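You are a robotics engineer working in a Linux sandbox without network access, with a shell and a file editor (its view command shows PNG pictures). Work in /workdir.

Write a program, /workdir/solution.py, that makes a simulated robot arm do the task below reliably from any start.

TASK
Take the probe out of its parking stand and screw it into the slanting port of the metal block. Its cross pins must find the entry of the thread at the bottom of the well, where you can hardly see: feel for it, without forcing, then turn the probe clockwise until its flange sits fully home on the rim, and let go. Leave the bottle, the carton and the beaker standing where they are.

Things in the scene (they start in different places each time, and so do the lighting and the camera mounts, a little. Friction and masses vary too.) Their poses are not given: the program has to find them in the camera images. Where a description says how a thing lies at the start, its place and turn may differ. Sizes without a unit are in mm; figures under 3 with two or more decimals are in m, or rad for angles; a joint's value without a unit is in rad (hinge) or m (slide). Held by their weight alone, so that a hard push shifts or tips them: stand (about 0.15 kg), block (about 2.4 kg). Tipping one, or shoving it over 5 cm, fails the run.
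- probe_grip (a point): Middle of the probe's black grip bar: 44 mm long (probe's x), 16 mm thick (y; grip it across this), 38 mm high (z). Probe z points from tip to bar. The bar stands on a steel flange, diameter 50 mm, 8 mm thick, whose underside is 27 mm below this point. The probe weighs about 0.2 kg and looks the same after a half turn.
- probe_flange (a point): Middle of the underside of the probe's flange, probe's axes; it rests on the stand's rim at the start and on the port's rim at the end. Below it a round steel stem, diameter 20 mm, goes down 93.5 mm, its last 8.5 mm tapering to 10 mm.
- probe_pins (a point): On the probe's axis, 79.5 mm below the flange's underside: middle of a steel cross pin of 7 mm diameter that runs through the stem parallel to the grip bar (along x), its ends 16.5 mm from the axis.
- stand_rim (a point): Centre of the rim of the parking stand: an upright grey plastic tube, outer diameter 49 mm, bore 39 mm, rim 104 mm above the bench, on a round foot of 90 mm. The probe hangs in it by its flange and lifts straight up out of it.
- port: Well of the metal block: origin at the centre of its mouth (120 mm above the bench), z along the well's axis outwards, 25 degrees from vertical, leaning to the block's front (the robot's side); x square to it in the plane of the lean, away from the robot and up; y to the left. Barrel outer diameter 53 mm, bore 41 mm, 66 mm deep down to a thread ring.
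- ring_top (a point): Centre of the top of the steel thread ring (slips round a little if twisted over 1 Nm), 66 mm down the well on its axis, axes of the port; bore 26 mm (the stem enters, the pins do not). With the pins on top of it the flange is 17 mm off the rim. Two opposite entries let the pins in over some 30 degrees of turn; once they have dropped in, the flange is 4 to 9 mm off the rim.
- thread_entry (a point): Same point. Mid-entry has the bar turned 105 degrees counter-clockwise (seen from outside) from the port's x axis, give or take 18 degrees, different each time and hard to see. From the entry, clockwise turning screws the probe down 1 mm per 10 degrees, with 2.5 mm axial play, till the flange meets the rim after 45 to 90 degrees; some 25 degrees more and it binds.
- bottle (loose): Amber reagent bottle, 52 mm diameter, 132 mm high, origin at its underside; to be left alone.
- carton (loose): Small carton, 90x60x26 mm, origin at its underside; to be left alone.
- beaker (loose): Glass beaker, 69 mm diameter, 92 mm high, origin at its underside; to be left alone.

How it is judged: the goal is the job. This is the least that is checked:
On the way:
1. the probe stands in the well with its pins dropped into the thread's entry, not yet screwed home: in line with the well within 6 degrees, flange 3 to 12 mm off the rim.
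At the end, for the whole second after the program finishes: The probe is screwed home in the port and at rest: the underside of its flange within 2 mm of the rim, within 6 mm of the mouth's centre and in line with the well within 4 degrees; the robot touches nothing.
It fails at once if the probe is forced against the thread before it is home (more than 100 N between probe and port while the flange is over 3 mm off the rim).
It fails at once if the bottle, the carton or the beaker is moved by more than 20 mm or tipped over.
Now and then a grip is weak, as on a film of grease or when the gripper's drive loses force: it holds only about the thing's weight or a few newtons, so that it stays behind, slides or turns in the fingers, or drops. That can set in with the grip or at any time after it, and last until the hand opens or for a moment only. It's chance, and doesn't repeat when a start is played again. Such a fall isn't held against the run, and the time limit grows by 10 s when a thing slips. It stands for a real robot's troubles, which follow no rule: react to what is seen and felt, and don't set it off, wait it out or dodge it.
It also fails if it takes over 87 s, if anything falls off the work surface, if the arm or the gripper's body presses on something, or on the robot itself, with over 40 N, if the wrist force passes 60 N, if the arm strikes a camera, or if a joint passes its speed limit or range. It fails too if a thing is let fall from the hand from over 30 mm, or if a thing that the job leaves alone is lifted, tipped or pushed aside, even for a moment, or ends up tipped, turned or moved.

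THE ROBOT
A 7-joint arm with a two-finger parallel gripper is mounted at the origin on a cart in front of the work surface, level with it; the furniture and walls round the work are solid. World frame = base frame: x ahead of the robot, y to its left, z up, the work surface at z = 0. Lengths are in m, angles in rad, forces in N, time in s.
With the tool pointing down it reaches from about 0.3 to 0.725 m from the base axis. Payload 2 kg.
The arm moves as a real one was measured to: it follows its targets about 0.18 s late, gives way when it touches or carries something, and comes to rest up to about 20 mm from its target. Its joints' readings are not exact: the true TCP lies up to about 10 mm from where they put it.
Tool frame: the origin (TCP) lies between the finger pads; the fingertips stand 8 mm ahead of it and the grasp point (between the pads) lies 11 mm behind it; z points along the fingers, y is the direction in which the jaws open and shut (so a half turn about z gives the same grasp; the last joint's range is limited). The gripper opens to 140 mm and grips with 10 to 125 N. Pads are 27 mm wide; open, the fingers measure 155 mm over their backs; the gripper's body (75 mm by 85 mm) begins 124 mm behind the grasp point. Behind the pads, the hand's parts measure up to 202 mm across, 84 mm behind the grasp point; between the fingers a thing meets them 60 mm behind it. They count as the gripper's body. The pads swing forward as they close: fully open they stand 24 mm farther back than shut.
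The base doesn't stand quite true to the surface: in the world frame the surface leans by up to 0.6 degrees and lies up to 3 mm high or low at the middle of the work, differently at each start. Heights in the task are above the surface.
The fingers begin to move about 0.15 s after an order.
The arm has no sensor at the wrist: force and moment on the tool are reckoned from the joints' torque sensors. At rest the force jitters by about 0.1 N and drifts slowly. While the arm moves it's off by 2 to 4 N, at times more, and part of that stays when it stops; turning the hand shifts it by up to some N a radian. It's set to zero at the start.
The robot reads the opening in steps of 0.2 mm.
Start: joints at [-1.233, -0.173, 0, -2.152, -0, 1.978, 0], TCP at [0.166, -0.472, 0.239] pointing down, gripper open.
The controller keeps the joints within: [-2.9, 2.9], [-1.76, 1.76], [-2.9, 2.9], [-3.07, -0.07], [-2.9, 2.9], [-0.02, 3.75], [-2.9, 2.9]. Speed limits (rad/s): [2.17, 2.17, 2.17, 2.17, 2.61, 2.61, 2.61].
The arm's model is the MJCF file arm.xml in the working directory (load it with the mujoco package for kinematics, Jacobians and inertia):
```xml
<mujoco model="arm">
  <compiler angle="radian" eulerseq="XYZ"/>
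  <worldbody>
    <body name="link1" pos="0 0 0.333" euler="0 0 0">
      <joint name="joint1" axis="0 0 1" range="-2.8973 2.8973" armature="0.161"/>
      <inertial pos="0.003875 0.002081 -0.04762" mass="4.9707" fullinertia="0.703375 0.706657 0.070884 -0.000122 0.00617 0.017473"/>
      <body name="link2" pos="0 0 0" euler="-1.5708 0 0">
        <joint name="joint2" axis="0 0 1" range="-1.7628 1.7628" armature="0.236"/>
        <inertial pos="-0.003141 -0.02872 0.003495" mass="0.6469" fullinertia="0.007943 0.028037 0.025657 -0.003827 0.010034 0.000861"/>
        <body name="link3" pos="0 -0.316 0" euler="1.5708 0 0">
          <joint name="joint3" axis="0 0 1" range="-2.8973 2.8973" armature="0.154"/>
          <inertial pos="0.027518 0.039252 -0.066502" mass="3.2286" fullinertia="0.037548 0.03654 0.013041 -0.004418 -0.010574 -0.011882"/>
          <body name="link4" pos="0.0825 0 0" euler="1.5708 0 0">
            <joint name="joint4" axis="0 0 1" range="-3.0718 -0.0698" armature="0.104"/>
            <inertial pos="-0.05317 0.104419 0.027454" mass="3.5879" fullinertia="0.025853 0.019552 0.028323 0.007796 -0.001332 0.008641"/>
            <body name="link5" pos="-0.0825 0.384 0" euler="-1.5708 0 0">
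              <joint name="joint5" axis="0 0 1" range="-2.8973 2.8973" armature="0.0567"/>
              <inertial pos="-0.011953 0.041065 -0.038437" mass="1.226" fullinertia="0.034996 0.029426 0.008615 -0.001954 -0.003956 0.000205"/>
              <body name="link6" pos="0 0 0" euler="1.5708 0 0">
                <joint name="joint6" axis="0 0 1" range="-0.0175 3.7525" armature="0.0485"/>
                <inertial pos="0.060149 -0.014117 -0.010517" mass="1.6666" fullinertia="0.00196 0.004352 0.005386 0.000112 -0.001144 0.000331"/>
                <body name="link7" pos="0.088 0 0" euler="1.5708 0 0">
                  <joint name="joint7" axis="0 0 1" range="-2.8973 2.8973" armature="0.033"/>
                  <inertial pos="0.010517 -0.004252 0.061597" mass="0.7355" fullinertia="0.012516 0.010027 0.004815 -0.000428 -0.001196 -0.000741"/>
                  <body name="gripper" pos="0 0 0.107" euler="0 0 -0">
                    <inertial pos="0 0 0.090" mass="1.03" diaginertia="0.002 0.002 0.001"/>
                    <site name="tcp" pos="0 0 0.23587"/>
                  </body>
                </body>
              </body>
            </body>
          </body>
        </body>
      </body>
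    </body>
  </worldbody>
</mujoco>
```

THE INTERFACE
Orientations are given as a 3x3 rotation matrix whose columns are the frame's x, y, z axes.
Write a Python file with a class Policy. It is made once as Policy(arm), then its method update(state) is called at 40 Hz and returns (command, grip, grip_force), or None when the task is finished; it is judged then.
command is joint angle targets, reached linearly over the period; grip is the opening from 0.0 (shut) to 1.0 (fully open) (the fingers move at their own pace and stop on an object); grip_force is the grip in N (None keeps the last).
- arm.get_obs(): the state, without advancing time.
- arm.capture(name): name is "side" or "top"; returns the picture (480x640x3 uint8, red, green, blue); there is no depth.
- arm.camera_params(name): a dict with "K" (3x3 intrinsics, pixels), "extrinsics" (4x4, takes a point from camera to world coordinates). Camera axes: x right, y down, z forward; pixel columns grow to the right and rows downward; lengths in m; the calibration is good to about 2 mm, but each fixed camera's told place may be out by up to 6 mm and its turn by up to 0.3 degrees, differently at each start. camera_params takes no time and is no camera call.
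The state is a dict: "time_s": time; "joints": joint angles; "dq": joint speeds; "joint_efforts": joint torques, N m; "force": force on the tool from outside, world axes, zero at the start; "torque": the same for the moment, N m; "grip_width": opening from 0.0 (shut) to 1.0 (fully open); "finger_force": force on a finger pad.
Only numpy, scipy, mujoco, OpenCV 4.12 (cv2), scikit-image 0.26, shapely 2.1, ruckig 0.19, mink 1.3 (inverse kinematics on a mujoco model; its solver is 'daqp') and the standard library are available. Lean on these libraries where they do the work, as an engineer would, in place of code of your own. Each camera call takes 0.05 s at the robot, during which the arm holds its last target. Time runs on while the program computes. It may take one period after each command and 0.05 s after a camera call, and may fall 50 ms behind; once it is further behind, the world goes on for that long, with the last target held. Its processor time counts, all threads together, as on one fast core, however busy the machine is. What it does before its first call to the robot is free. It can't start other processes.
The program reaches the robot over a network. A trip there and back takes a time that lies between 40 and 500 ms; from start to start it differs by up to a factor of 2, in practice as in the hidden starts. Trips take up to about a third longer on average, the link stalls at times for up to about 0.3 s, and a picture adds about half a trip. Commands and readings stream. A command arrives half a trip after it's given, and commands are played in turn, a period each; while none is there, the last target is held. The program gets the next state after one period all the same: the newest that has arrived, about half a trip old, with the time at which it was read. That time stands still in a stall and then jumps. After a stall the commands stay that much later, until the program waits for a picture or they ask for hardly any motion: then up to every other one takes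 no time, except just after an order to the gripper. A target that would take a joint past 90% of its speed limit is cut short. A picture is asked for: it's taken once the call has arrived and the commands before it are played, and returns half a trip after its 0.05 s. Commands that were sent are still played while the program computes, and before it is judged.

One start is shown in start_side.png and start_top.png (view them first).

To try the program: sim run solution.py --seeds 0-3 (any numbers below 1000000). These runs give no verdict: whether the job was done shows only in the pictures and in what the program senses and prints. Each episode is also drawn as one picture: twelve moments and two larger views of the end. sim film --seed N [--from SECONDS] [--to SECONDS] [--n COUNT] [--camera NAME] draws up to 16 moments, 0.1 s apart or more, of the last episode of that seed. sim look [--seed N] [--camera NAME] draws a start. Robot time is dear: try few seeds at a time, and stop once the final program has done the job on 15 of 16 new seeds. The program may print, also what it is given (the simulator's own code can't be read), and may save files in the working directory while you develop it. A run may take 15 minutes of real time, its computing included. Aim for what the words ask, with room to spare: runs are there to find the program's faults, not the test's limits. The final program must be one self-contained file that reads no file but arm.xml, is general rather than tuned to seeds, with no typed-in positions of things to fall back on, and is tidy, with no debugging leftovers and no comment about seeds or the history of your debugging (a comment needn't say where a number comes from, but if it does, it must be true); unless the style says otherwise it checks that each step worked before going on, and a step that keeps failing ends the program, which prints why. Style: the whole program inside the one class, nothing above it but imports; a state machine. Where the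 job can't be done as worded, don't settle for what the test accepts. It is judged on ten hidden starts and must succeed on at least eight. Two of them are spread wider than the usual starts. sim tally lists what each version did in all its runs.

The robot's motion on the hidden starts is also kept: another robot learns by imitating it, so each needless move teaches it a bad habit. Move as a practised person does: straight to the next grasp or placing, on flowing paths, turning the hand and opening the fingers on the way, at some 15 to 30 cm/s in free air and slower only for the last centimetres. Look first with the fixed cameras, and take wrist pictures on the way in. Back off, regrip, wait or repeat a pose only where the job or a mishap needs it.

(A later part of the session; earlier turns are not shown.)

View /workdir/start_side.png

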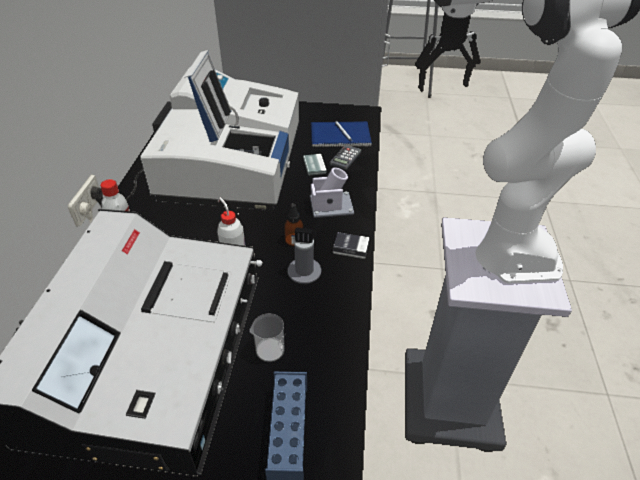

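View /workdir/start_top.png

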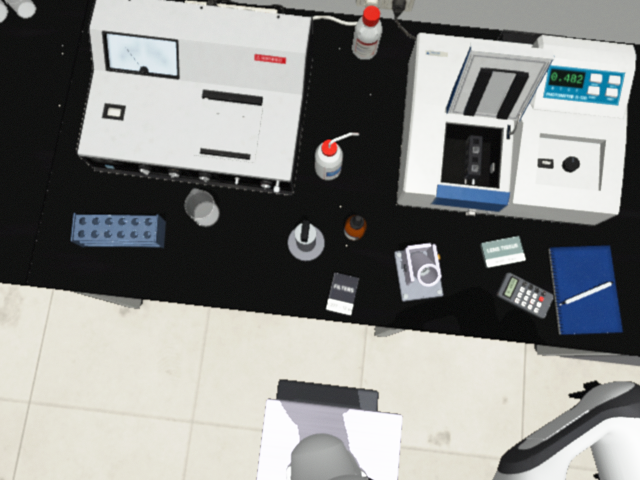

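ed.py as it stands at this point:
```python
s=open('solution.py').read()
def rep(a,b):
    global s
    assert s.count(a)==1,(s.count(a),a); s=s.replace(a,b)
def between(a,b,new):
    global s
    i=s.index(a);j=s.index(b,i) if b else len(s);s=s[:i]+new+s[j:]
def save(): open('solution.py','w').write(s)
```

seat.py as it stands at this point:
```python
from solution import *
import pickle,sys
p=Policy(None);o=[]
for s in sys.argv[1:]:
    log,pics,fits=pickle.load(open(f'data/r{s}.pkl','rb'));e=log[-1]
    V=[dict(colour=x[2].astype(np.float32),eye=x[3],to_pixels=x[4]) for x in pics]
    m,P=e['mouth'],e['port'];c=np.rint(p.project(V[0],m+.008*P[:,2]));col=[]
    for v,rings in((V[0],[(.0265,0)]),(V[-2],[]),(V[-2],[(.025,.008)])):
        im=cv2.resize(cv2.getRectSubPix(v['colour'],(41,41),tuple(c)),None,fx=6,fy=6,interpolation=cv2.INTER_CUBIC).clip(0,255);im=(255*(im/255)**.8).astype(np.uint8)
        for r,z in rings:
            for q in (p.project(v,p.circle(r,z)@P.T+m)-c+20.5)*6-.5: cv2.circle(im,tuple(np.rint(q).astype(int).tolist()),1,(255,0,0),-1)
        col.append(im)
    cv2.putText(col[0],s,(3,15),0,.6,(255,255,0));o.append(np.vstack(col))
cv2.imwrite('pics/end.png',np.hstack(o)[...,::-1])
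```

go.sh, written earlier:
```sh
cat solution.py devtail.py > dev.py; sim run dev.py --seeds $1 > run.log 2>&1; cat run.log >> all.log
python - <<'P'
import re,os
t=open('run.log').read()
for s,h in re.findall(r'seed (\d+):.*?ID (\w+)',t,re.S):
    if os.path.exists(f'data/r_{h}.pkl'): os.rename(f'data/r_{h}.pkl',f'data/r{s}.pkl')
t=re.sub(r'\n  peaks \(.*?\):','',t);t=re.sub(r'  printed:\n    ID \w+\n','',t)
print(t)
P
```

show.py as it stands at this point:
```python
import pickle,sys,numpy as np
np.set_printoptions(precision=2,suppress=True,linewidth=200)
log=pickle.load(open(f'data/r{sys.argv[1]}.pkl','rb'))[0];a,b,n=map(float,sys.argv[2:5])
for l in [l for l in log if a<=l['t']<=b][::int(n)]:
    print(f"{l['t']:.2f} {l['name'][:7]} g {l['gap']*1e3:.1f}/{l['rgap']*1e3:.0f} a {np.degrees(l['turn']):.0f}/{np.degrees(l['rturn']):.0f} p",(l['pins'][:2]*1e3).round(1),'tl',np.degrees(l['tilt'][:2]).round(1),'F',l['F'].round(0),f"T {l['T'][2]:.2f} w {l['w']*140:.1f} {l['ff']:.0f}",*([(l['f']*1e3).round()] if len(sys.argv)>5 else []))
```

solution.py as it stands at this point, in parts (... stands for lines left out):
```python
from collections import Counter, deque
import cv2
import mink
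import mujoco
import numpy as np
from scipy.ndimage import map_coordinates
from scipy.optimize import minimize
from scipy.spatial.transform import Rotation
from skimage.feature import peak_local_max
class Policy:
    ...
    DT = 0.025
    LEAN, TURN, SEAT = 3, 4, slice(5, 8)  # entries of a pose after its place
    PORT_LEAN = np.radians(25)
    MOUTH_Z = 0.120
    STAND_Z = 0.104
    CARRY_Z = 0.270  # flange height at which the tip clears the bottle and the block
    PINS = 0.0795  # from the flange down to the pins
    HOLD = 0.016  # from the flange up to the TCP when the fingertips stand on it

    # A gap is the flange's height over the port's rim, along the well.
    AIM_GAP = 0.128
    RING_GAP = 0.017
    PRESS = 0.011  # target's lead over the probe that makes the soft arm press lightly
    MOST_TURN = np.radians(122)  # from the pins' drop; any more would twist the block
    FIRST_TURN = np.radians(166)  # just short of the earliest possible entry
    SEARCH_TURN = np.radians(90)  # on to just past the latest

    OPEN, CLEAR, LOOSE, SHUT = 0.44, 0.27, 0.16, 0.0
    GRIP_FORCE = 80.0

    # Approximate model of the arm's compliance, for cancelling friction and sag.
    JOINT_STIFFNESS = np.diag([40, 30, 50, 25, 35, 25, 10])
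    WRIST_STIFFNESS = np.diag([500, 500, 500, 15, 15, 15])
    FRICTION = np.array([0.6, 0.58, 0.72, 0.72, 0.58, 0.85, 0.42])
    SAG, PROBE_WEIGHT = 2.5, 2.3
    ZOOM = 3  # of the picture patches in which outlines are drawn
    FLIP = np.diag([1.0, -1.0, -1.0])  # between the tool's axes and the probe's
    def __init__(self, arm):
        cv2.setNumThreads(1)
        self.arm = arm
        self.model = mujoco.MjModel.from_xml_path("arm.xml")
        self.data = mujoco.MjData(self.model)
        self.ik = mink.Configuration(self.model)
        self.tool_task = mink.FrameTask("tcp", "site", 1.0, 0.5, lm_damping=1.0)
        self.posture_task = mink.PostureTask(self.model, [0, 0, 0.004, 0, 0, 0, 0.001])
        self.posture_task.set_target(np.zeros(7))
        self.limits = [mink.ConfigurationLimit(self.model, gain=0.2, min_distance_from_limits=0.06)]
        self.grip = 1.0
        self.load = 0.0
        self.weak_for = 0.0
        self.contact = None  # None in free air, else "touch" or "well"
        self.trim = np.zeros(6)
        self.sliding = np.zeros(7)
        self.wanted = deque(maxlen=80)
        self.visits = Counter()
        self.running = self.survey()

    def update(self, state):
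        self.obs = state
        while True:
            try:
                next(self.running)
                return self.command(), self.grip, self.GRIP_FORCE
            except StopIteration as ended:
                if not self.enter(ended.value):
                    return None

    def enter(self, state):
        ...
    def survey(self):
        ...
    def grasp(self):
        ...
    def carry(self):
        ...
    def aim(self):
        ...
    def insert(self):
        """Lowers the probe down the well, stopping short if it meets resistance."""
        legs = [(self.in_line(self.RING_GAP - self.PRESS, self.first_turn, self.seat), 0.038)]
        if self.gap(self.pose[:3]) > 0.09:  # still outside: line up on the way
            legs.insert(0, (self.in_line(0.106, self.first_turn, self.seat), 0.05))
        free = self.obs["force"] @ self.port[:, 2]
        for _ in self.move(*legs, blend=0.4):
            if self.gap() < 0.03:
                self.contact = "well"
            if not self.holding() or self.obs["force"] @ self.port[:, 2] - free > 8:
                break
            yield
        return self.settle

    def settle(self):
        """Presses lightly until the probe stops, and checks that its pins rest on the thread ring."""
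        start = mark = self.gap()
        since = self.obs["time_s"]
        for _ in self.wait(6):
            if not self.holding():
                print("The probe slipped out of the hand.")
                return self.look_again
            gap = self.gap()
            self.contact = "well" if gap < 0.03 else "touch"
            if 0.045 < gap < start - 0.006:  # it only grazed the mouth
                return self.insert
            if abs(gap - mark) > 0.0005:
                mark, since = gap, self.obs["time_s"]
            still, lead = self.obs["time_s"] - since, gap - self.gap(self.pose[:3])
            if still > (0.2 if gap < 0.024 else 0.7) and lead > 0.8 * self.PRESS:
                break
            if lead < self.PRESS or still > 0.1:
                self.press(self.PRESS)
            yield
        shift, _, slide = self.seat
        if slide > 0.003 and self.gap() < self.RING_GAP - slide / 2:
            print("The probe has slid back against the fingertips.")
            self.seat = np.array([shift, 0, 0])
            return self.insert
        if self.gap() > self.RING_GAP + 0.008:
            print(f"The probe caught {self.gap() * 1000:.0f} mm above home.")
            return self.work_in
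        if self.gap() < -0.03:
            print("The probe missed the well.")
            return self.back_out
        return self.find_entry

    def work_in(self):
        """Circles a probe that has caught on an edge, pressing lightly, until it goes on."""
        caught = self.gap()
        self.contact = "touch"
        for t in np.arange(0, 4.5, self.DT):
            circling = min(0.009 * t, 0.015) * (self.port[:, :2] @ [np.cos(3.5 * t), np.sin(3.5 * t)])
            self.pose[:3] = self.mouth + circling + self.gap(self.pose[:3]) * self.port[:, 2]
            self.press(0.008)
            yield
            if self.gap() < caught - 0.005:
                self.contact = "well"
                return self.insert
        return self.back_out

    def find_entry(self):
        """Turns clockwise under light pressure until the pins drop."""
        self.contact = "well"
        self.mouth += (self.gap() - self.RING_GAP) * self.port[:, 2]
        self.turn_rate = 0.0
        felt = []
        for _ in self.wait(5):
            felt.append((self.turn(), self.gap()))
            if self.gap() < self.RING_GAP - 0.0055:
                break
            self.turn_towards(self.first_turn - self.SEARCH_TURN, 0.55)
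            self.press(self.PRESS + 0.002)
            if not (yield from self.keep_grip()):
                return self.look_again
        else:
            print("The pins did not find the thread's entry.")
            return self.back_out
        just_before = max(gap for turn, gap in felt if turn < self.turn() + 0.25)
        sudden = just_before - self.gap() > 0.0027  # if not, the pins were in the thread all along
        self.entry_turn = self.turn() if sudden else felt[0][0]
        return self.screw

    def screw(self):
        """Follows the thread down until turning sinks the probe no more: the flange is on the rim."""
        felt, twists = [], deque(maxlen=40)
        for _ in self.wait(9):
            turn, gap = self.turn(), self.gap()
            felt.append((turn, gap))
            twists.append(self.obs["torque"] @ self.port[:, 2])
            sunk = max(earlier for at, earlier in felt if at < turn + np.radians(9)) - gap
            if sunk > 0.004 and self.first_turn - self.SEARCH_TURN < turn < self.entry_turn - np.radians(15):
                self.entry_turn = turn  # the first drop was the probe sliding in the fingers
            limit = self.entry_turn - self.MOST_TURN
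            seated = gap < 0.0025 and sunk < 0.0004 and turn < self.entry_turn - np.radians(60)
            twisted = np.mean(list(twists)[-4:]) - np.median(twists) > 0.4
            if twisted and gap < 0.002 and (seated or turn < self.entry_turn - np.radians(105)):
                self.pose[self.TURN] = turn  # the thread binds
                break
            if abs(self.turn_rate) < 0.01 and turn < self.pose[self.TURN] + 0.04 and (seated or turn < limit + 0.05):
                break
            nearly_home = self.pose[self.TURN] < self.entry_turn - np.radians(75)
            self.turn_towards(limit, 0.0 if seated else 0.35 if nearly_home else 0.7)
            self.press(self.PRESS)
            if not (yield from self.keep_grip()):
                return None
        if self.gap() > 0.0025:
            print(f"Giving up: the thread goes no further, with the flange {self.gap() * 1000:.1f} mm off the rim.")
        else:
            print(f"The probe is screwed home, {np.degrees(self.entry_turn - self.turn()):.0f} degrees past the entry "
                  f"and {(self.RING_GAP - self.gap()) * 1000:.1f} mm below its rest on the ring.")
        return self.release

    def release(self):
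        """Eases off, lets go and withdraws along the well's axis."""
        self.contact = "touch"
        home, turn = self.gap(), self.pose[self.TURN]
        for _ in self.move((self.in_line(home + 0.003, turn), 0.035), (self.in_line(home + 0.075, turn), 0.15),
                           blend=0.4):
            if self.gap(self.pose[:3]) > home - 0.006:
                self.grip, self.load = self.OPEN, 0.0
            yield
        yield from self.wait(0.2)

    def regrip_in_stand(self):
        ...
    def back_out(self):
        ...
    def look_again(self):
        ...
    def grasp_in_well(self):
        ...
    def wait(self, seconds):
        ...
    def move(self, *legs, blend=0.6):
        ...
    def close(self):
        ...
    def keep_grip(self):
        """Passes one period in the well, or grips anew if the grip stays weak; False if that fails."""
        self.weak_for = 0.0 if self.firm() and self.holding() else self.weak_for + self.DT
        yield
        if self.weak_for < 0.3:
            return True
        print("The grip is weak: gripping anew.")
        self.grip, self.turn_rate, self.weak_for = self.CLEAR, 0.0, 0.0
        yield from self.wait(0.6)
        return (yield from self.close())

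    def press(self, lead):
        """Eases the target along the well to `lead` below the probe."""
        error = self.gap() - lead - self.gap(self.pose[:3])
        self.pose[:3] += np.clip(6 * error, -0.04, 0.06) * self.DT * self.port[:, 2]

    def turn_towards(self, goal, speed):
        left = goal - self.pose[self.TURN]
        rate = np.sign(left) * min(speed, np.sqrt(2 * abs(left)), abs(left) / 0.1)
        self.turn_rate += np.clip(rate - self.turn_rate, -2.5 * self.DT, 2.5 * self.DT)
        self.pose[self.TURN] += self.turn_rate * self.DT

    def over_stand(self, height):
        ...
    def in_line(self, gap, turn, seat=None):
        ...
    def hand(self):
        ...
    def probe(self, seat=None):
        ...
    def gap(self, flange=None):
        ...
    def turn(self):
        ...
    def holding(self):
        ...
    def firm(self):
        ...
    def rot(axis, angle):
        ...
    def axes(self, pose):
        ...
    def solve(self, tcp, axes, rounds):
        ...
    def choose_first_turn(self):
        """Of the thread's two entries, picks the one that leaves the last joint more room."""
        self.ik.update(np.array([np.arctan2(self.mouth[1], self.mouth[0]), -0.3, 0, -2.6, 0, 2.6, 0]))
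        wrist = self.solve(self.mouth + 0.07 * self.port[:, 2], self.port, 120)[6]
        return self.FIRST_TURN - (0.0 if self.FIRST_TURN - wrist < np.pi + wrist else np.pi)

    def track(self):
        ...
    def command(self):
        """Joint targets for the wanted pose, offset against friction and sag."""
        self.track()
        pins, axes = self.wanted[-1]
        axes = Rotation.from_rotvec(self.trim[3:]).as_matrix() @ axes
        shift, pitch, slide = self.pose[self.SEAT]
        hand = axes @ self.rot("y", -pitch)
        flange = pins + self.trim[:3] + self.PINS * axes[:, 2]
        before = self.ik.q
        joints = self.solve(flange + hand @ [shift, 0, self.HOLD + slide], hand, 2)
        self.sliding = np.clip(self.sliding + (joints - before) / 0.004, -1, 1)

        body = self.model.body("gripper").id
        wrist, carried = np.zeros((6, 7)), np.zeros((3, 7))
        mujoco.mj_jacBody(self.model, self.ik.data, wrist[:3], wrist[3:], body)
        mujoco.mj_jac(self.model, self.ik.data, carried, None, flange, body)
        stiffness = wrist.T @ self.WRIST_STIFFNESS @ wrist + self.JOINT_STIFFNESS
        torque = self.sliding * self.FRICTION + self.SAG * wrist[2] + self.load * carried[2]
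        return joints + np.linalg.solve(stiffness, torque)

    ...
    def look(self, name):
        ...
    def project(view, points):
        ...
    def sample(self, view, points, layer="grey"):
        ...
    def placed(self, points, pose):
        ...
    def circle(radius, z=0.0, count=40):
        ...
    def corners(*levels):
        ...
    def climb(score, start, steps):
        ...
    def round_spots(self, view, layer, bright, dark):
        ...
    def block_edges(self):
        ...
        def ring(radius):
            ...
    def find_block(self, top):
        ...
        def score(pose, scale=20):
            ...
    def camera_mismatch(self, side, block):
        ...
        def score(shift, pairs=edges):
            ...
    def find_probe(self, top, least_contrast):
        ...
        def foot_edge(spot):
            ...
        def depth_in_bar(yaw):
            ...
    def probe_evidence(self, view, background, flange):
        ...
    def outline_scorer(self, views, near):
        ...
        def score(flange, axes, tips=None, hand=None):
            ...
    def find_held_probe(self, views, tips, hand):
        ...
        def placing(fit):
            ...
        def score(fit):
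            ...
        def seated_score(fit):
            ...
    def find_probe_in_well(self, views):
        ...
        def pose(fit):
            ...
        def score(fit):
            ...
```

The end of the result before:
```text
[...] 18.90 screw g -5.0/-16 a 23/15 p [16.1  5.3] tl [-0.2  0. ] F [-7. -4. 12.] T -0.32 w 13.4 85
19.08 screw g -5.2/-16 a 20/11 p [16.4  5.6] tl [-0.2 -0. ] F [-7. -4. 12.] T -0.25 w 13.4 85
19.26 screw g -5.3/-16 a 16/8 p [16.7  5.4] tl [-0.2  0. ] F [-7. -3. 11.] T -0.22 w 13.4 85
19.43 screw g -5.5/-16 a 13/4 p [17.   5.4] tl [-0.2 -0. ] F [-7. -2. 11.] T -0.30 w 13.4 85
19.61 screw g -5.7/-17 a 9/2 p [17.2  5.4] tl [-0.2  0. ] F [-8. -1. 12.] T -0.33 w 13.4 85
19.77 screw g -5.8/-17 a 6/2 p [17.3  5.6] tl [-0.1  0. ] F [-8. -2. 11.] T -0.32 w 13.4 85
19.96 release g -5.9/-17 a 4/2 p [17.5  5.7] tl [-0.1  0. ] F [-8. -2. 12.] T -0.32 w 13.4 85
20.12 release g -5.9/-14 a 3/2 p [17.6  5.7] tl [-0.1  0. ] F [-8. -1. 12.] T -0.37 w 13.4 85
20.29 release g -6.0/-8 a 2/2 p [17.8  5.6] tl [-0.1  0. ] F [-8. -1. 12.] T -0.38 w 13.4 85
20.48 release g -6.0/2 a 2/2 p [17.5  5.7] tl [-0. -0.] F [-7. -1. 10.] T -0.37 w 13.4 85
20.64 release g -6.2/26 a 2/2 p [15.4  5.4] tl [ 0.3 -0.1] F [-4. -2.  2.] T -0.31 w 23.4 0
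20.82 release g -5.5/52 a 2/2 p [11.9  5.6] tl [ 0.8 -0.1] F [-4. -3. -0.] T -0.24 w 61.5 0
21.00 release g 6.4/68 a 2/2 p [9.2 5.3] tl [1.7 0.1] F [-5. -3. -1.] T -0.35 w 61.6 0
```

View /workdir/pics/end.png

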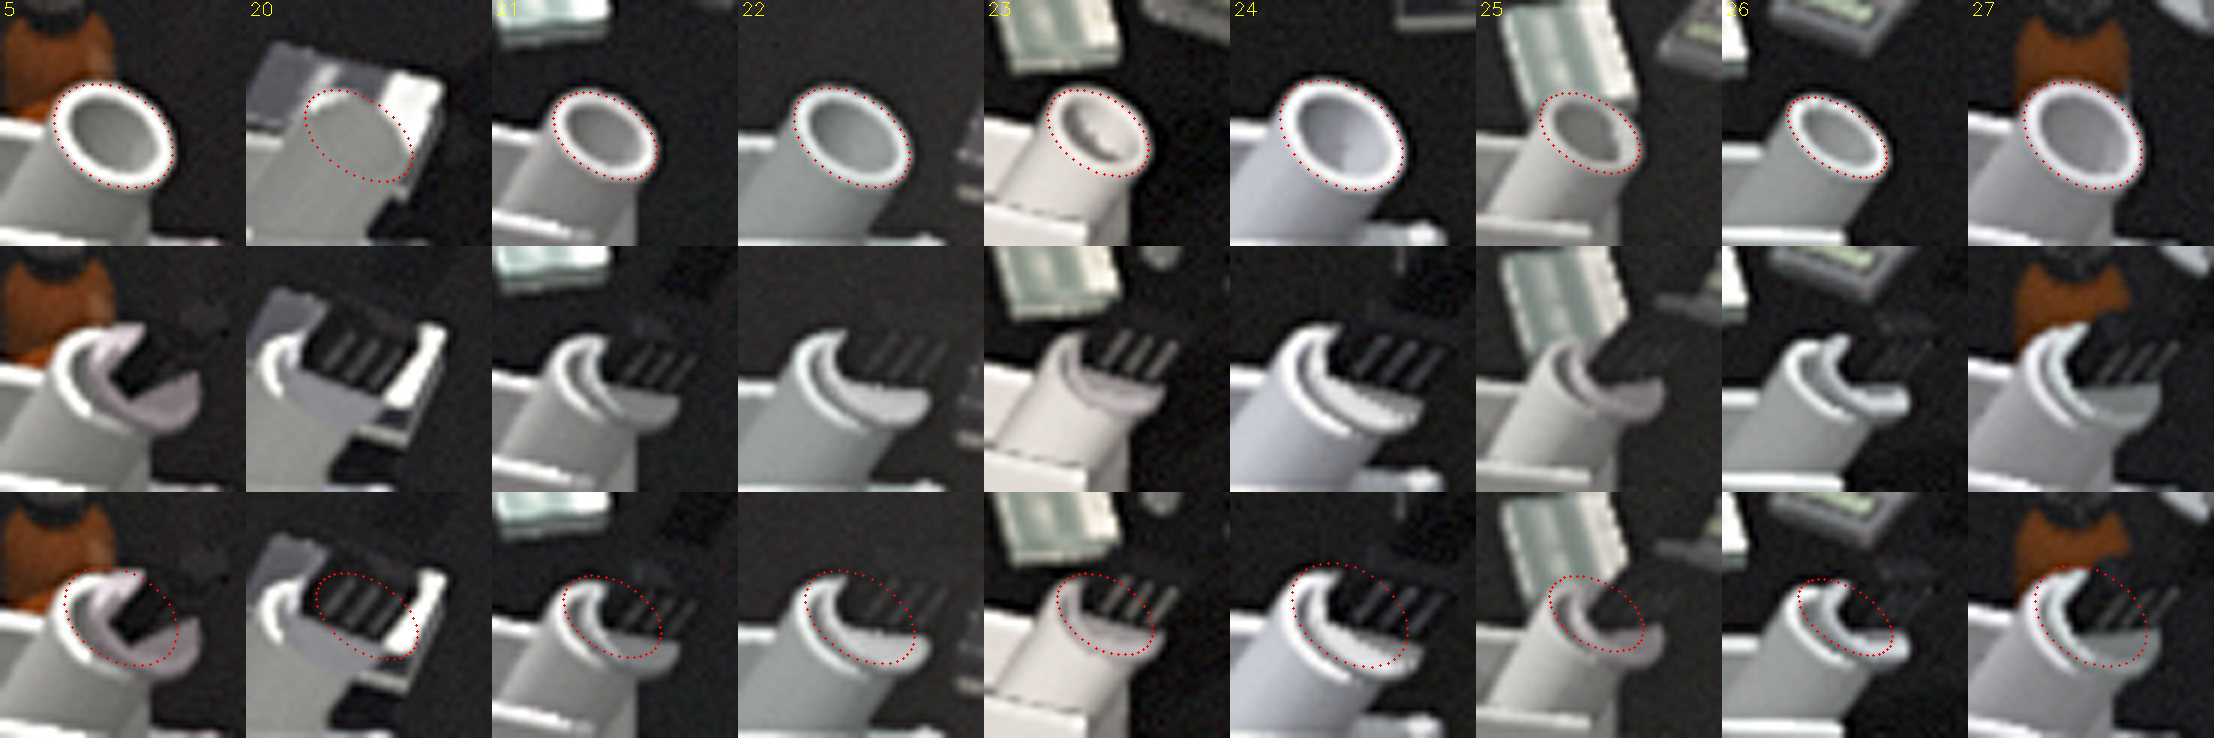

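```bash
cd /workdir; python - <<'E'
from ed import *
rep("    PRESS = 0.011  #","    PRESS = 0.008  #")
between("    MOST_TURN =","    FIRST_TURN","""    SKID = 2.0  # sideways force that comes with that lead, and is cancelled
    SCREW_TURN = np.radians(105)  # at most, from the pins' drop to the flange meeting the rim
    SNUG_TURN = np.radians(60)  # at most, from there to binding
""")
rep("self.press(self.PRESS + 0.002)","self.press()")
rep("self.press(0.008)","self.press()")
rep("                self.press(self.PRESS)","                self.press()")
rep("self.in_line(self.RING_GAP - self.PRESS, self.first_turn, self.seat)","self.in_line(self.RING_GAP - 0.006, self.first_turn, self.seat)")
between("    def screw(self)","    def release",'''    def screw(self):
        """Follows the thread down until turning sinks the probe no more: the flange is on the rim."""
        felt = []
        for _ in self.wait(7):
            turn, gap = self.turn(), self.gap()
            felt.append((turn, gap))
            sunk = max(earlier for at, earlier in felt if at < turn + np.radians(9)) - gap
            if sunk > 0.004 and self.first_turn - self.SEARCH_TURN < turn < self.entry_turn - np.radians(15):
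                self.entry_turn = turn  # the first drop was the probe sliding in the fingers
            turned = self.entry_turn - turn
            if turned > self.SCREW_TURN or (turned > np.radians(60) and gap < 0.0025 and sunk < 0.0004):
                self.seated_turn = turn + np.radians(6)
                return self.snug
            self.turn_towards(turn - 1, 0.7 if gap > 0.004 else 0.45)
            self.press()
            if not (yield from self.keep_grip()):
                return None
        print("Giving up: the probe does not turn in the thread.")
        return self.release

    def snug(self):
        """Turns on slowly through the thread's play until it binds, so that the probe cannot lean."""
        twists = deque(maxlen=80)
        limit = self.seated_turn - self.SNUG_TURN
        for _ in self.wait(7):
            twists.append(self.obs["torque"] @ self.port[:, 2])
            if np.mean(list(twists)[-4:]) - np.median(twists) > 0.6 or self.turn() < limit + 0.05:
                break
            self.turn_towards(limit, 0.2)
            self.press()
            if not (yield from self.keep_grip()):
                return None
        self.pose[self.TURN] = self.turn()
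        return self.release

''')
between("    def press(self","    def turn_towards",'''    def press(self):
        """Eases the target along the well to a little below the probe."""
        error = self.gap() - self.PRESS - self.gap(self.pose[:3])
        self.pose[:3] += np.clip(6 * error, -0.04, 0.06) * self.DT * self.port[:, 2]
        self.pressing = True

''')
rep("        self.weak_for = 0.0\n","        self.weak_for = 0.0\n        self.skid = 0.0\n")
rep("        self.obs = state\n","        self.obs, self.pressing = state, False\n")
rep("        torque = self.sliding * self.FRICTION + self.SAG * wrist[2] + self.load * carried[2]\n","""        self.skid += 0.15 * (self.pressing * self.SKID - self.skid)
        force = [0, 0, self.load] - self.skid * self.port[:, 0]
        torque = self.sliding * self.FRICTION + self.SAG * wrist[2] + force @ carried
""")
save()
E
sed -i "s/T {l\['T'\]\[2\]:.2f}/T {l['T'][2]:.2f} e7 {l['e7']:.2f} ld {np.degrees(l['turn']-l['rturn']):.1f}/" show.py; sh go.sh 20-22 | grep -v drawn; for s in 20 21 22; do python show.py $s 17.8 24 6; done; python seat.py 20 21 22
```

View /workdir/pics/end.png

```text
seed 20: ran (27.97 s, 0.58 s of it while the program computed) {'wrist_N': 14.56, 'joint_speed': 0.5}
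    The grip is weak: gripping anew.
    grasp@0.8 carry@5.0 <WEAK 5.2> regrip_in_stand@5.2 <ok 5.6> <WEAK 6.1> carry@6.6 <ok 6.6> aim@10.8 (fit [8. 0. 0.] h 6 lag 18) insert@11.6 settle@15.3 find_entry@15.6 (ring 17.7) screw@17.9 (drop 110) snug@20.4 release@24.5 (gap -0.4 turn -27 tilt 0.1 lat [6.1 7. ]) end@25.9
seed 21: ran (26.67 s, 0.59 s of it while the program computed) {'wrist_N': 13.63, 'joint_speed': 0.61}
    grasp@0.8 carry@6.1 aim@9.3 (fit [4. 0. 0.] h 4 lag 19) insert@10.3 settle@14.1 find_entry@14.3 (ring 18.5) screw@16.5 (drop 115) snug@19.1 release@23.2 (gap -0.4 turn -25 tilt 0.5 lat [9.2 2.5]) end@24.6
seed 22: ran (26.42 s, 0.56 s of it while the program computed) {'wrist_N': 10.73, 'joint_speed': 0.46}
    grasp@1.0 carry@5.3 aim@9.4 (fit [-4.  0.  0.] h 2 lag 23) insert@10.8 settle@14.6 find_entry@15.0 (ring 19.8) screw@17.2 (drop 113) snug@19.6 release@22.5 (gap -0.2 turn -8 tilt 0.2 lat [3.9 2.9]) end@23.9
3 run

17.80 find_en g 14.5/8 a 113/100 p [1.4 4.4] tl [0.4 0.2] F [ 0. -8. -1.] T -0.80 e7 -0.38 ld 13.5 w 13.7 78
17.96 screw g 9.7/5 a 108/94 p [-1.4  6.2] tl [ 0.7 -0. ] F [ 1. -8. -0.] T -0.82 e7 -0.33 ld 14.0 w 13.7 78
18.11 screw g 8.6/2 a 104/88 p [-0.5  6.7] tl [ 0.5 -0.1] F [-0. -8.  0.] T -0.84 e7 -0.43 ld 15.3 w 13.7 78
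18.27 screw g 7.9/1 a 98/82 p [0.1 6.9] tl [ 0.3 -0.1] F [-1. -9.  3.] T -0.87 e7 -0.43 ld 16.1 w 13.7 78
18.41 screw g 7.0/-0 a 93/76 p [1.2 7.5] tl [ 0.1 -0.2] F [-2. -9.  4.] T -0.87 e7 -0.46 ld 16.7 w 13.7 79
18.57 screw g 6.2/-1 a 87/70 p [1.8 7.6] tl [-0.1 -0.2] F [-2. -9.  7.] T -0.78 e7 -0.37 ld 16.4 w 13.7 79
18.71 screw g 5.7/-2 a 81/64 p [2.1 7.4] tl [-0.3 -0.2] F [-2. -8.  7.] T -0.71 e7 -0.33 ld 16.8 w 13.7 79
18.86 screw g 5.1/-2 a 75/58 p [2.4 7.4] tl [-0.3 -0.2] F [-2. -7.  6.] T -0.58 e7 -0.22 ld 16.8 w 13.7 79
19.02 screw g 4.5/-3 a 69/52 p [2.5 7.3] tl [-0.4 -0.1] F [-3. -7.  5.] T -0.55 e7 -0.17 ld 16.5 w 13.7 79
19.16 screw g 4.1/-3 a 63/46 p [2.7 7.2] tl [-0.4 -0.1] F [-3. -7.  5.] T -0.51 e7 -0.10 ld 16.8 w 13.7 79
19.30 screw g 3.5/-4 a 57/42 p [3. 7.] tl [-0.4 -0. ] F [-3. -6.  6.] T -0.44 e7 0.03 ld 15.6 w 13.7 79
19.44 screw g 3.1/-5 a 52/38 p [3.1 6.9] tl [-0.4  0. ] F [-5. -6.  6.] T -0.60 e7 -0.22 ld 13.8 w 13.7 79
19.62 screw g 2.5/-5 a 45/34 p [3.3 6.6] tl [-0.4  0.1] F [-5. -5.  7.] T -0.58 e7 -0.16 ld 11.2 w 13.7 79
19.76 screw g 2.1/-6 a 41/30 p [3.4 6.5] tl [-0.3  0.1] F [-5. -6.  6.] T -0.53 e7 -0.07 ld 11.0 w 13.7 79
19.92 screw g 1.7/-6 a 37/26 p [3.5 6.4] tl [-0.3  0.1] F [-6. -5.  7.] T -0.53 e7 -0.18 ld 10.6 w 13.7 79
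20.06 screw g 1.4/-6 a 33/22 p [3.5 6.2] tl [-0.2  0.1] F [-6. -5.  7.] T -0.50 e7 -0.04 ld 10.8 w 13.7 79
20.22 screw g 1.0/-7 a 29/19 p [3.9 5.9] tl [-0.2  0.1] F [-8. -4. 11.] T -0.60 e7 -0.15 ld 10.6 w 13.7 79
20.37 screw g 1.0/-7 a 25/15 p [3.6 6.3] tl [-0.2  0.1] F [-7. -4.  9.] T -0.50 e7 -0.05 ld 10.8 w 13.7 79
20.52 snug g 1.0/-7 a 22/12 p [3.4 6.7] tl [-0.2  0.1] F [-7. -4. 11.] T -0.42 e7 0.04 ld 9.6 w 13.7 79
20.67 snug g 1.0/-7 a 18/10 p [3.2 7. ] tl [-0.1  0.1] F [-7. -4. 11.] T -0.40 e7 0.04 ld 7.5 w 13.7 79
20.81 snug g 1.0/-7 a 15/9 p [3.1 7.1] tl [-0.1  0.1] F [-8. -4. 10.] T -0.44 e7 -0.01 ld 5.9 w 13.7 79
20.95 snug g 1.0/-7 a 12/7 p [3.1 7.1] tl [-0.1  0.1] F [-8. -3. 11.] T -0.40 e7 -0.01 ld 5.4 w 13.7 79
21.09 snug g 1.0/-7 a 11/5 p [3.2 7.2] tl [-0.1  0. ] F [-7. -3. 10.] T -0.31 e7 0.14 ld 5.4 w 13.7 79
21.26 snug g 1.0/-7 a 9/4 p [3.2 7.1] tl [-0.1  0. ] F [-8. -3. 10.] T -0.33 e7 0.06 ld 5.2 w 13.7 79
21.42 snug g 1.0/-7 a 7/2 p [3.3 7. ] tl [-0.1  0. ] F [-9. -3. 11.] T -0.41 e7 -0.01 ld 5.1 w 13.7 79
21.57 snug g 1.0/-7 a 5/0 p [3.4 6.8] tl [-0.1  0.1] F [-9. -2. 10.] T -0.45 e7 0.01 ld 5.1 w 13.7 79
21.72 snug g 1.0/-7 a 3/-2 p [3.5 6.6] tl [-0.1  0.1] F [-9. -2. 10.] T -0.45 e7 -0.01 ld 5.1 w 13.7 79
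21.86 snug g 1.0/-7 a 2/-3 p [3.6 6.5] tl [-0.1  0.1] F [-9. -2. 11.] T -0.40 e7 -0.01 ld 5.2 w 13.7 79
22.02 snug g 1.0/-7 a 0/-5 p [3.7 6.3] tl [-0.1  0.1] F [-9. -3. 11.] T -0.39 e7 0.02 ld 5.2 w 13.7 79
22.17 snug g 1.0/-7 a -2/-7 p [3.7 6.1] tl [-0.1  0.1] F [-9. -3. 12.] T -0.31 e7 0.12 ld 5.2 w 13.7 79
22.31 snug g 1.0/-7 a -3/-9 p [3.8 5.9] tl [-0.1  0.1] F [-10.  -2.  11.] T -0.44 e7 -0.03 ld 5.4 w 13.7 79
22.47 snug g 1.0/-7 a -5/-10 p [4.  5.7] tl [-0.1  0.1] F [-9. -2. 11.] T -0.38 e7 0.07 ld 5.2 w 13.7 80
22.61 snug g 1.0/-7 a -7/-12 p [4.1 5.7] tl [-0.1  0.1] F [-9. -2. 12.] T -0.31 e7 0.12 ld 5.3 w 13.7 80
22.77 snug g 1.0/-7 a -8/-14 p [4.2 5.6] tl [-0.1  0. ] F [-8. -2. 12.] T -0.20 e7 0.20 ld 5.3 w 13.7 80
22.92 snug g 1.0/-7 a -10/-15 p [4.1 5.6] tl [-0.1  0. ] F [-8. -1. 11.] T -0.12 e7 0.33 ld 5.4 w 13.7 80
23.06 snug g 1.0/-7 a -12/-17 p [4.  5.6] tl [-0.  0.] F [-8. -1. 10.] T -0.06 e7 0.33 ld 5.6 w 13.7 79
23.20 snug g 0.9/-7 a -13/-19 p [4.3 5.8] tl [0. 0.] F [-6. -1.  8.] T -0.03 e7 0.40 ld 5.8 w 13.7 79
23.35 snug g 0.7/-7 a -15/-21 p [4.7 5.9] tl [0.1 0. ] F [-6. -1.  8.] T 0.02 e7 0.51 ld 5.9 w 13.7 79
23.49 snug g 0.5/-7 a -16/-22 p [5. 6.] tl [0.1 0. ] F [-6. -1.  8.] T 0.05 e7 0.51 ld 6.0 w 13.7 79
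23.66 snug g 0.4/-7 a -18/-24 p [5.2 6.1] tl [0.1 0. ] F [-6. -1.  7.] T 0.11 e7 0.45 ld 5.9 w 13.7 79
23.80 snug g 0.3/-8 a -20/-26 p [5.4 6.1] tl [0.1 0. ] F [-6. -0.  6.] T 0.08 e7 0.44 ld 6.1 w 13.7 79
23.97 snug g 0.2/-8 a -21/-27 p [5.6 6.3] tl [0.1 0. ] F [-6. -0.  5.] T 0.09 e7 0.54 ld 6.0 w 13.7 79
17.81 screw g 4.1/-3 a 65/48 p [0.5 3.9] tl [-0.2  0.1] F [-1.  1.  4.] T -0.19 e7 0.20 ld 17.2 w 13.7 80
17.96 screw g 3.4/-4 a 59/44 p [0.5 3.9] tl [-0.2  0. ] F [-2.  0.  3.] T -0.08 e7 0.35 ld 15.6 w 13.7 80
18.10 screw g 2.9/-5 a 54/40 p [0.5 3.8] tl [-0.3  0. ] F [-1.  0.  4.] T -0.06 e7 0.38 ld 13.8 w 13.7 80
18.26 screw g 2.2/-5 a 48/36 p [0.5 3.8] tl [-0.3  0. ] F [-1. -0.  4.] T 0.06 e7 0.48 ld 11.7 w 13.7 80
18.39 screw g 1.8/-6 a 44/32 p [0.4 4.1] tl [-0.3  0. ] F [-0. -1.  5.] T 0.14 e7 0.56 ld 11.7 w 13.7 80
18.55 screw g 1.5/-6 a 40/28 p [0.5 4.2] tl [-0.4  0. ] F [ 0. -1.  3.] T 0.17 e7 0.63 ld 11.3 w 13.7 79
18.71 screw g 1.0/-7 a 35/24 p [0.7 4. ] tl [-0.4  0. ] F [0. 0. 4.] T -0.09 e7 0.33 ld 11.1 w 13.7 80
18.85 screw g 0.7/-7 a 32/21 p [0.9 3.8] tl [-0.4  0. ] F [-0.  1.  6.] T -0.17 e7 0.27 ld 11.3 w 13.7 80
18.99 screw g 0.7/-7 a 28/17 p [0.7 4. ] tl [-0.3 -0. ] F [-1.  0.  6.] T 0.01 e7 0.41 ld 11.6 w 13.7 80
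19.16 snug g 0.7/-7 a 24/14 p [0.8 4.6] tl [-0.4 -0. ] F [-2.  1.  5.] T -0.11 e7 0.28 ld 9.9 w 13.7 80
19.29 snug g 0.7/-7 a 21/12 p [0.9 5.1] tl [-0.4 -0.1] F [-1.  1.  5.] T -0.09 e7 0.40 ld 8.2 w 13.7 80
19.45 snug g 0.6/-7 a 17/11 p [1.4 5.5] tl [-0.4 -0.1] F [-0.  2.  6.] T -0.24 e7 0.15 ld 6.1 w 13.7 80
19.59 snug g 0.7/-7 a 14/9 p [1.8 5.7] tl [-0.4 -0.1] F [-0.  1.  6.] T -0.13 e7 0.30 ld 5.5 w 13.7 80
19.74 snug g 0.6/-7 a 12/7 p [2.2 5.9] tl [-0.4 -0.1] F [-0.  1.  6.] T -0.19 e7 0.24 ld 5.3 w 13.7 80
19.91 snug g 0.7/-7 a 11/5 p [2.1 5.8] tl [-0.2 -0. ] F [0. 0. 5.] T -0.15 e7 0.27 ld 5.1 w 13.7 79
20.06 snug g 0.7/-7 a 9/4 p [2.1 5.8] tl [-0.1 -0. ] F [-0. -1.  5.] T -0.05 e7 0.42 ld 5.1 w 13.7 79
20.20 snug g 0.7/-7 a 7/2 p [2.1 5.5] tl [-0.  0.] F [-0. -1.  6.] T -0.06 e7 0.39 ld 5.3 w 13.7 79
20.34 snug g 0.8/-7 a 6/0 p [2.1 5.1] tl [0.1 0. ] F [-1. -1.  5.] T 0.11 e7 0.57 ld 5.4 w 13.7 79
20.49 snug g 0.8/-7 a 4/-1 p [2.2 4.7] tl [0.1 0.1] F [-2. -1.  5.] T 0.09 e7 0.54 ld 5.4 w 13.7 79
20.66 snug g 0.8/-7 a 2/-3 p [2.2 4.2] tl [0.1 0.1] F [-1. -1.  5.] T 0.02 e7 0.46 ld 5.2 w 13.7 79
20.80 snug g 0.8/-7 a 1/-5 p [2.2 3.8] tl [0.1 0.1] F [-1. -1.  5.] T 0.06 e7 0.50 ld 5.4 w 13.7 79
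20.94 snug g 0.8/-7 a -1/-7 p [2.3 3.6] tl [0.1 0.1] F [-1.  0.  5.] T 0.03 e7 0.44 ld 5.6 w 13.7 79
21.10 snug g 0.7/-7 a -3/-8 p [2.2 3.5] tl [0.1 0.2] F [-0.  1.  4.] T -0.07 e7 0.44 ld 5.7 w 13.7 79
21.25 snug g 0.6/-7 a -4/-10 p [2.3 3.7] tl [0.1 0.2] F [0. 2. 3.] T -0.12 e7 0.32 ld 5.9 w 13.7 79
21.41 snug g 0.5/-7 a -6/-12 p [2.6 3.9] tl [0.1 0.2] F [-1.  2.  3.] T 0.18 e7 0.60 ld 6.0 w 13.7 78
21.54 snug g 0.4/-8 a -7/-13 p [2.7 4.1] tl [0.1 0.1] F [-1.  2.  3.] T 0.22 e7 0.59 ld 6.4 w 13.7 78
21.70 snug g 0.3/-8 a -9/-15 p [3.  4.3] tl [0.1 0.1] F [0. 3. 3.] T 0.27 e7 0.72 ld 6.5 w 13.7 78
21.85 snug g 0.1/-8 a -10/-17 p [3.7 4.4] tl [0.  0.1] F [-0.  2.  4.] T 0.43 e7 0.86 ld 6.7 w 13.7 78
22.00 snug g 0.0/-8 a -12/-19 p [4.7 4.3] tl [-0.1  0.1] F [-1.  3.  3.] T 0.35 e7 0.79 ld 6.9 w 13.7 78
22.15 snug g -0.1/-8 a -13/-20 p [5.8 3.9] tl [-0.2  0.1] F [0. 2. 3.] T 0.42 e7 0.83 ld 6.9 w 13.7 78
22.31 snug g -0.2/-8 a -15/-22 p [6.8 3.5] tl [-0.3  0.1] F [-1.  2.  2.] T 0.57 e7 0.98 ld 6.9 w 13.7 78
22.46 snug g -0.2/-8 a -17/-24 p [7.3 3.2] tl [-0.4  0.1] F [0. 2. 1.] T 0.51 e7 0.92 ld 7.0 w 13.7 78
22.60 snug g -0.2/-8 a -18/-25 p [8.3 2.8] tl [-0.4  0.1] F [-0.  2.  2.] T 0.53 e7 0.99 ld 7.1 w 13.7 78
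22.74 snug g -0.3/-8 a -20/-27 p [9.6 2.3] tl [-0.5  0.1] F [0. 2. 3.] T 0.47 e7 0.92 ld 6.9 w 13.7 78
22.91 snug g -0.3/-8 a -22/-27 p [11.2  1.7] tl [-0.5  0.1] F [0. 2. 3.] T 0.50 e7 0.94 ld 5.4 w 13.7 78
23.04 snug g -0.4/-8 a -24/-27 p [12.4  1.3] tl [-0.5  0.1] F [-0.  2.  2.] T 0.55 e7 0.99 ld 4.0 w 13.7 78
23.21 release g -0.4/-8 a -25/-25 p [13.7  1.1] tl [-0.5  0.1] F [0. 1. 3.] T 0.49 e7 0.92 ld -0.1 w 13.7 79
23.36 release g -0.5/-7 a -25/-25 p [13.8  1.1] tl [-0.3  0.1] F [-1.  2.  3.] T 0.47 e7 0.84 ld -0.6 w 13.7 79
23.49 release g -0.4/-3 a -25/-25 p [14.2  0.9] tl [-0.2  0.1] F [-1.  2.  3.] T 0.35 e7 -0.30 ld -0.7 w 13.7 79
23.65 release g -0.4/6 a -24/-25 p [13.7  0.8] tl [-0.   0.1] F [-1.  3.  3.] T 0.21 e7 -0.20 ld 0.8 w 13.7 79
23.80 release g -0.7/25 a -24/-25 p [12.3  0.7] tl [0.2 0.1] F [-1.  1. -1.] T -0.51 e7 -0.53 ld 1.2 w 17.6 0
23.96 release g -1.7/48 a -24/-25 p [6.5 3.3] tl [ 0.9 -0.2] F [1. 2. 1.] T -0.33 e7 -0.65 ld 0.7 w 56.8 0
17.83 screw g 7.0/-0 a 94/73 p [-1.2  1.9] tl [0.2 0. ] F [2. 1. 2.] T -0.42 e7 -0.09 ld 21.7 w 13.7 79
17.98 screw g 6.0/-1 a 89/67 p [-0.5  2.1] tl [ 0.1 -0. ] F [2. 2. 2.] T -0.51 e7 -0.15 ld 22.2 w 13.7 79
18.13 screw g 5.3/-2 a 83/61 p [0.1 2.2] tl [-0.1 -0. ] F [2. 2. 1.] T -0.47 e7 -0.10 ld 21.9 w 13.7 80
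18.27 screw g 4.6/-3 a 77/55 p [-0.   2.2] tl [-0.1 -0. ] F [3. 1. 3.] T -0.65 e7 -0.25 ld 22.3 w 13.7 80
18.43 screw g 4.1/-3 a 71/49 p [-0.1  2.2] tl [-0.1 -0. ] F [3. 1. 3.] T -0.63 e7 -0.21 ld 22.3 w 13.7 80
18.57 screw g 3.4/-4 a 65/44 p [0.1 2.3] tl [-0.2 -0. ] F [ 4. -1.  2.] T -0.67 e7 -0.34 ld 20.7 w 13.7 80
18.73 screw g 2.8/-5 a 59/40 p [0.1 2.4] tl [-0.2  0. ] F [3. 0. 3.] T -0.70 e7 -0.37 ld 18.5 w 13.7 80
18.86 screw g 2.3/-5 a 54/36 p [0.1 2.5] tl [-0.2  0. ] F [ 2. -1.  3.] T -0.47 e7 -0.10 ld 17.0 w 13.7 80
19.03 screw g 1.6/-6 a 47/33 p [0.3 2.5] tl [-0.2 -0. ] F [ 1. -0.  3.] T -0.40 e7 -0.07 ld 14.6 w 13.7 80
19.18 screw g 1.3/-6 a 43/29 p [0.5 2.5] tl [-0.2 -0. ] F [1. 0. 3.] T -0.37 e7 0.08 ld 14.1 w 13.7 80
19.33 screw g 0.9/-7 a 39/25 p [0.6 2.4] tl [-0.2 -0. ] F [1. 0. 3.] T -0.25 e7 0.10 ld 14.0 w 13.7 80
19.48 screw g 0.6/-7 a 35/21 p [0.8 2.5] tl [-0.2 -0.1] F [0. 1. 4.] T -0.25 e7 0.10 ld 14.2 w 13.7 80
19.62 screw g 0.6/-7 a 32/17 p [1.3 2.6] tl [-0.3 -0.1] F [0. 0. 4.] T -0.25 e7 0.30 ld 14.5 w 13.7 80
19.77 snug g 0.6/-7 a 28/15 p [1.8 3.5] tl [-0.4 -0.1] F [-0.  1.  4.] T -0.07 e7 0.36 ld 12.7 w 13.7 80
19.92 snug g 0.6/-7 a 24/13 p [2.1 4.1] tl [-0.4 -0.2] F [ 0. -1.  4.] T -0.19 e7 0.18 ld 10.8 w 13.7 80
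20.08 snug g 0.5/-7 a 20/11 p [2.4 4.5] tl [-0.5 -0.2] F [-0. -2.  5.] T -0.18 e7 0.26 ld 8.3 w 13.7 80
20.22 snug g 0.5/-7 a 17/10 p [2.5 4.5] tl [-0.5 -0.2] F [-1. -2.  4.] T -0.21 e7 0.16 ld 7.1 w 13.7 80
20.38 snug g 0.6/-7 a 14/8 p [2.9 4.4] tl [-0.5 -0.1] F [-0. -1.  5.] T -0.24 e7 0.16 ld 6.4 w 13.7 80
20.52 snug g 0.5/-7 a 13/6 p [3.2 4.4] tl [-0.5 -0.1] F [ 0. -1.  5.] T -0.27 e7 0.21 ld 6.4 w 13.7 80
20.68 snug g 0.5/-7 a 11/5 p [3.3 4.2] tl [-0.4 -0.1] F [ 1. -1.  4.] T -0.37 e7 0.09 ld 6.4 w 13.7 79
20.83 snug g 0.6/-7 a 9/3 p [3.3 3.8] tl [-0.3  0. ] F [ 0. -2.  4.] T -0.26 e7 0.18 ld 6.4 w 13.7 79
20.98 snug g 0.6/-7 a 8/1 p [3.3 3.3] tl [-0.2  0.1] F [ 1. -2.  4.] T -0.31 e7 0.14 ld 6.4 w 13.7 79
21.13 snug g 0.6/-7 a 6/-1 p [3.3 2.9] tl [-0.1  0.1] F [ 0. -2.  5.] T -0.32 e7 0.10 ld 6.8 w 13.7 79
21.27 snug g 0.6/-7 a 5/-2 p [3.3 2.6] tl [-0.1  0.2] F [ 1. -2.  5.] T -0.32 e7 0.10 ld 7.2 w 13.7 79
21.43 snug g 0.6/-7 a 3/-4 p [3.2 2.5] tl [0.  0.2] F [ 0. -2.  5.] T -0.20 e7 0.25 ld 7.3 w 13.7 79
21.58 snug g 0.6/-7 a 2/-6 p [3.2 2.3] tl [0.1 0.2] F [-0. -1.  5.] T -0.04 e7 0.33 ld 7.4 w 13.7 79
21.73 snug g 0.5/-7 a 0/-7 p [3.3 2.4] tl [0.1 0.2] F [-0. -0.  4.] T 0.05 e7 0.48 ld 7.7 w 13.7 79
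21.88 snug g 0.3/-8 a -1/-9 p [3.6 2.7] tl [0.1 0.2] F [0. 0. 4.] T -0.00 e7 0.41 ld 7.8 w 13.7 79
22.01 snug g 0.2/-8 a -3/-11 p [3.9 2.9] tl [0.1 0.2] F [0. 0. 4.] T 0.05 e7 0.43 ld 8.2 w 13.7 79
22.17 snug g 0.0/-8 a -4/-13 p [4.2 3.2] tl [0.1 0.2] F [ 0. -0.  3.] T 0.20 e7 0.69 ld 8.4 w 13.7 78
22.33 snug g -0.1/-8 a -6/-14 p [4.6 3.5] tl [0.1 0.1] F [ 0. -0.  2.] T 0.36 e7 0.84 ld 8.4 w 13.7 78
22.48 snug g -0.2/-8 a -7/-16 p [5.  3.5] tl [0.1 0.1] F [0. 0. 2.] T 0.42 e7 0.83 ld 8.6 w 13.7 78
22.62 release g -0.2/-8 a -9/-8 p [5.3 3.4] tl [0.1 0.2] F [1. 0. 2.] T 0.42 e7 0.86 ld -1.2 w 13.7 78
22.78 release g -0.3/-4 a -11/-8 p [5.9 3.1] tl [0.1 0.2] F [1. 0. 2.] T 0.51 e7 0.93 ld -2.9 w 13.7 78
22.93 release g -0.3/3 a -12/-8 p [6.6 2.8] tl [0.  0.2] F [ 0. -0.  2.] T 0.56 e7 1.00 ld -4.6 w 13.7 78
23.08 release g -0.6/18 a -11/-8 p [6.8 3.1] tl [0.  0.2] F [-5. -4.  8.] T -0.05 e7 -0.28 ld -2.8 w 13.7 80
23.21 release g -0.9/41 a -8/-8 p [6.4 1.3] tl [0.2 0.2] F [-2. -1.  1.] T -0.02 e7 -0.41 ld -0.8 w 13.7 79
23.37 release g -1.2/62 a -8/-8 p [5.4 1.6] tl [0.3 0.1] F [ 1. -0.  1.] T -0.08 e7 -0.52 ld -0.1 w 34.0 0
23.52 release g 0.3/74 a -8/-8 p [3.4 2. ] tl [0.6 0. ] F [ 1. -0. -0.] T -0.11 e7 -0.61 ld -0.0 w 61.6 0
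23.68 release g 11.1/75 a -8/-8 p [1.3 2.8] tl [1.1 0.1] F [ 0. -2. -1.] T -0.27 e7 -0.67 ld 0.0 w 61.6 0
23.83 release g 31.7/75 a -8/-8 p [2.  2.9] tl [1.2 0.2] F [ 2. -1. -2.] T -0.35 e7 -0.82 ld 0.1 w 61.6 0
```

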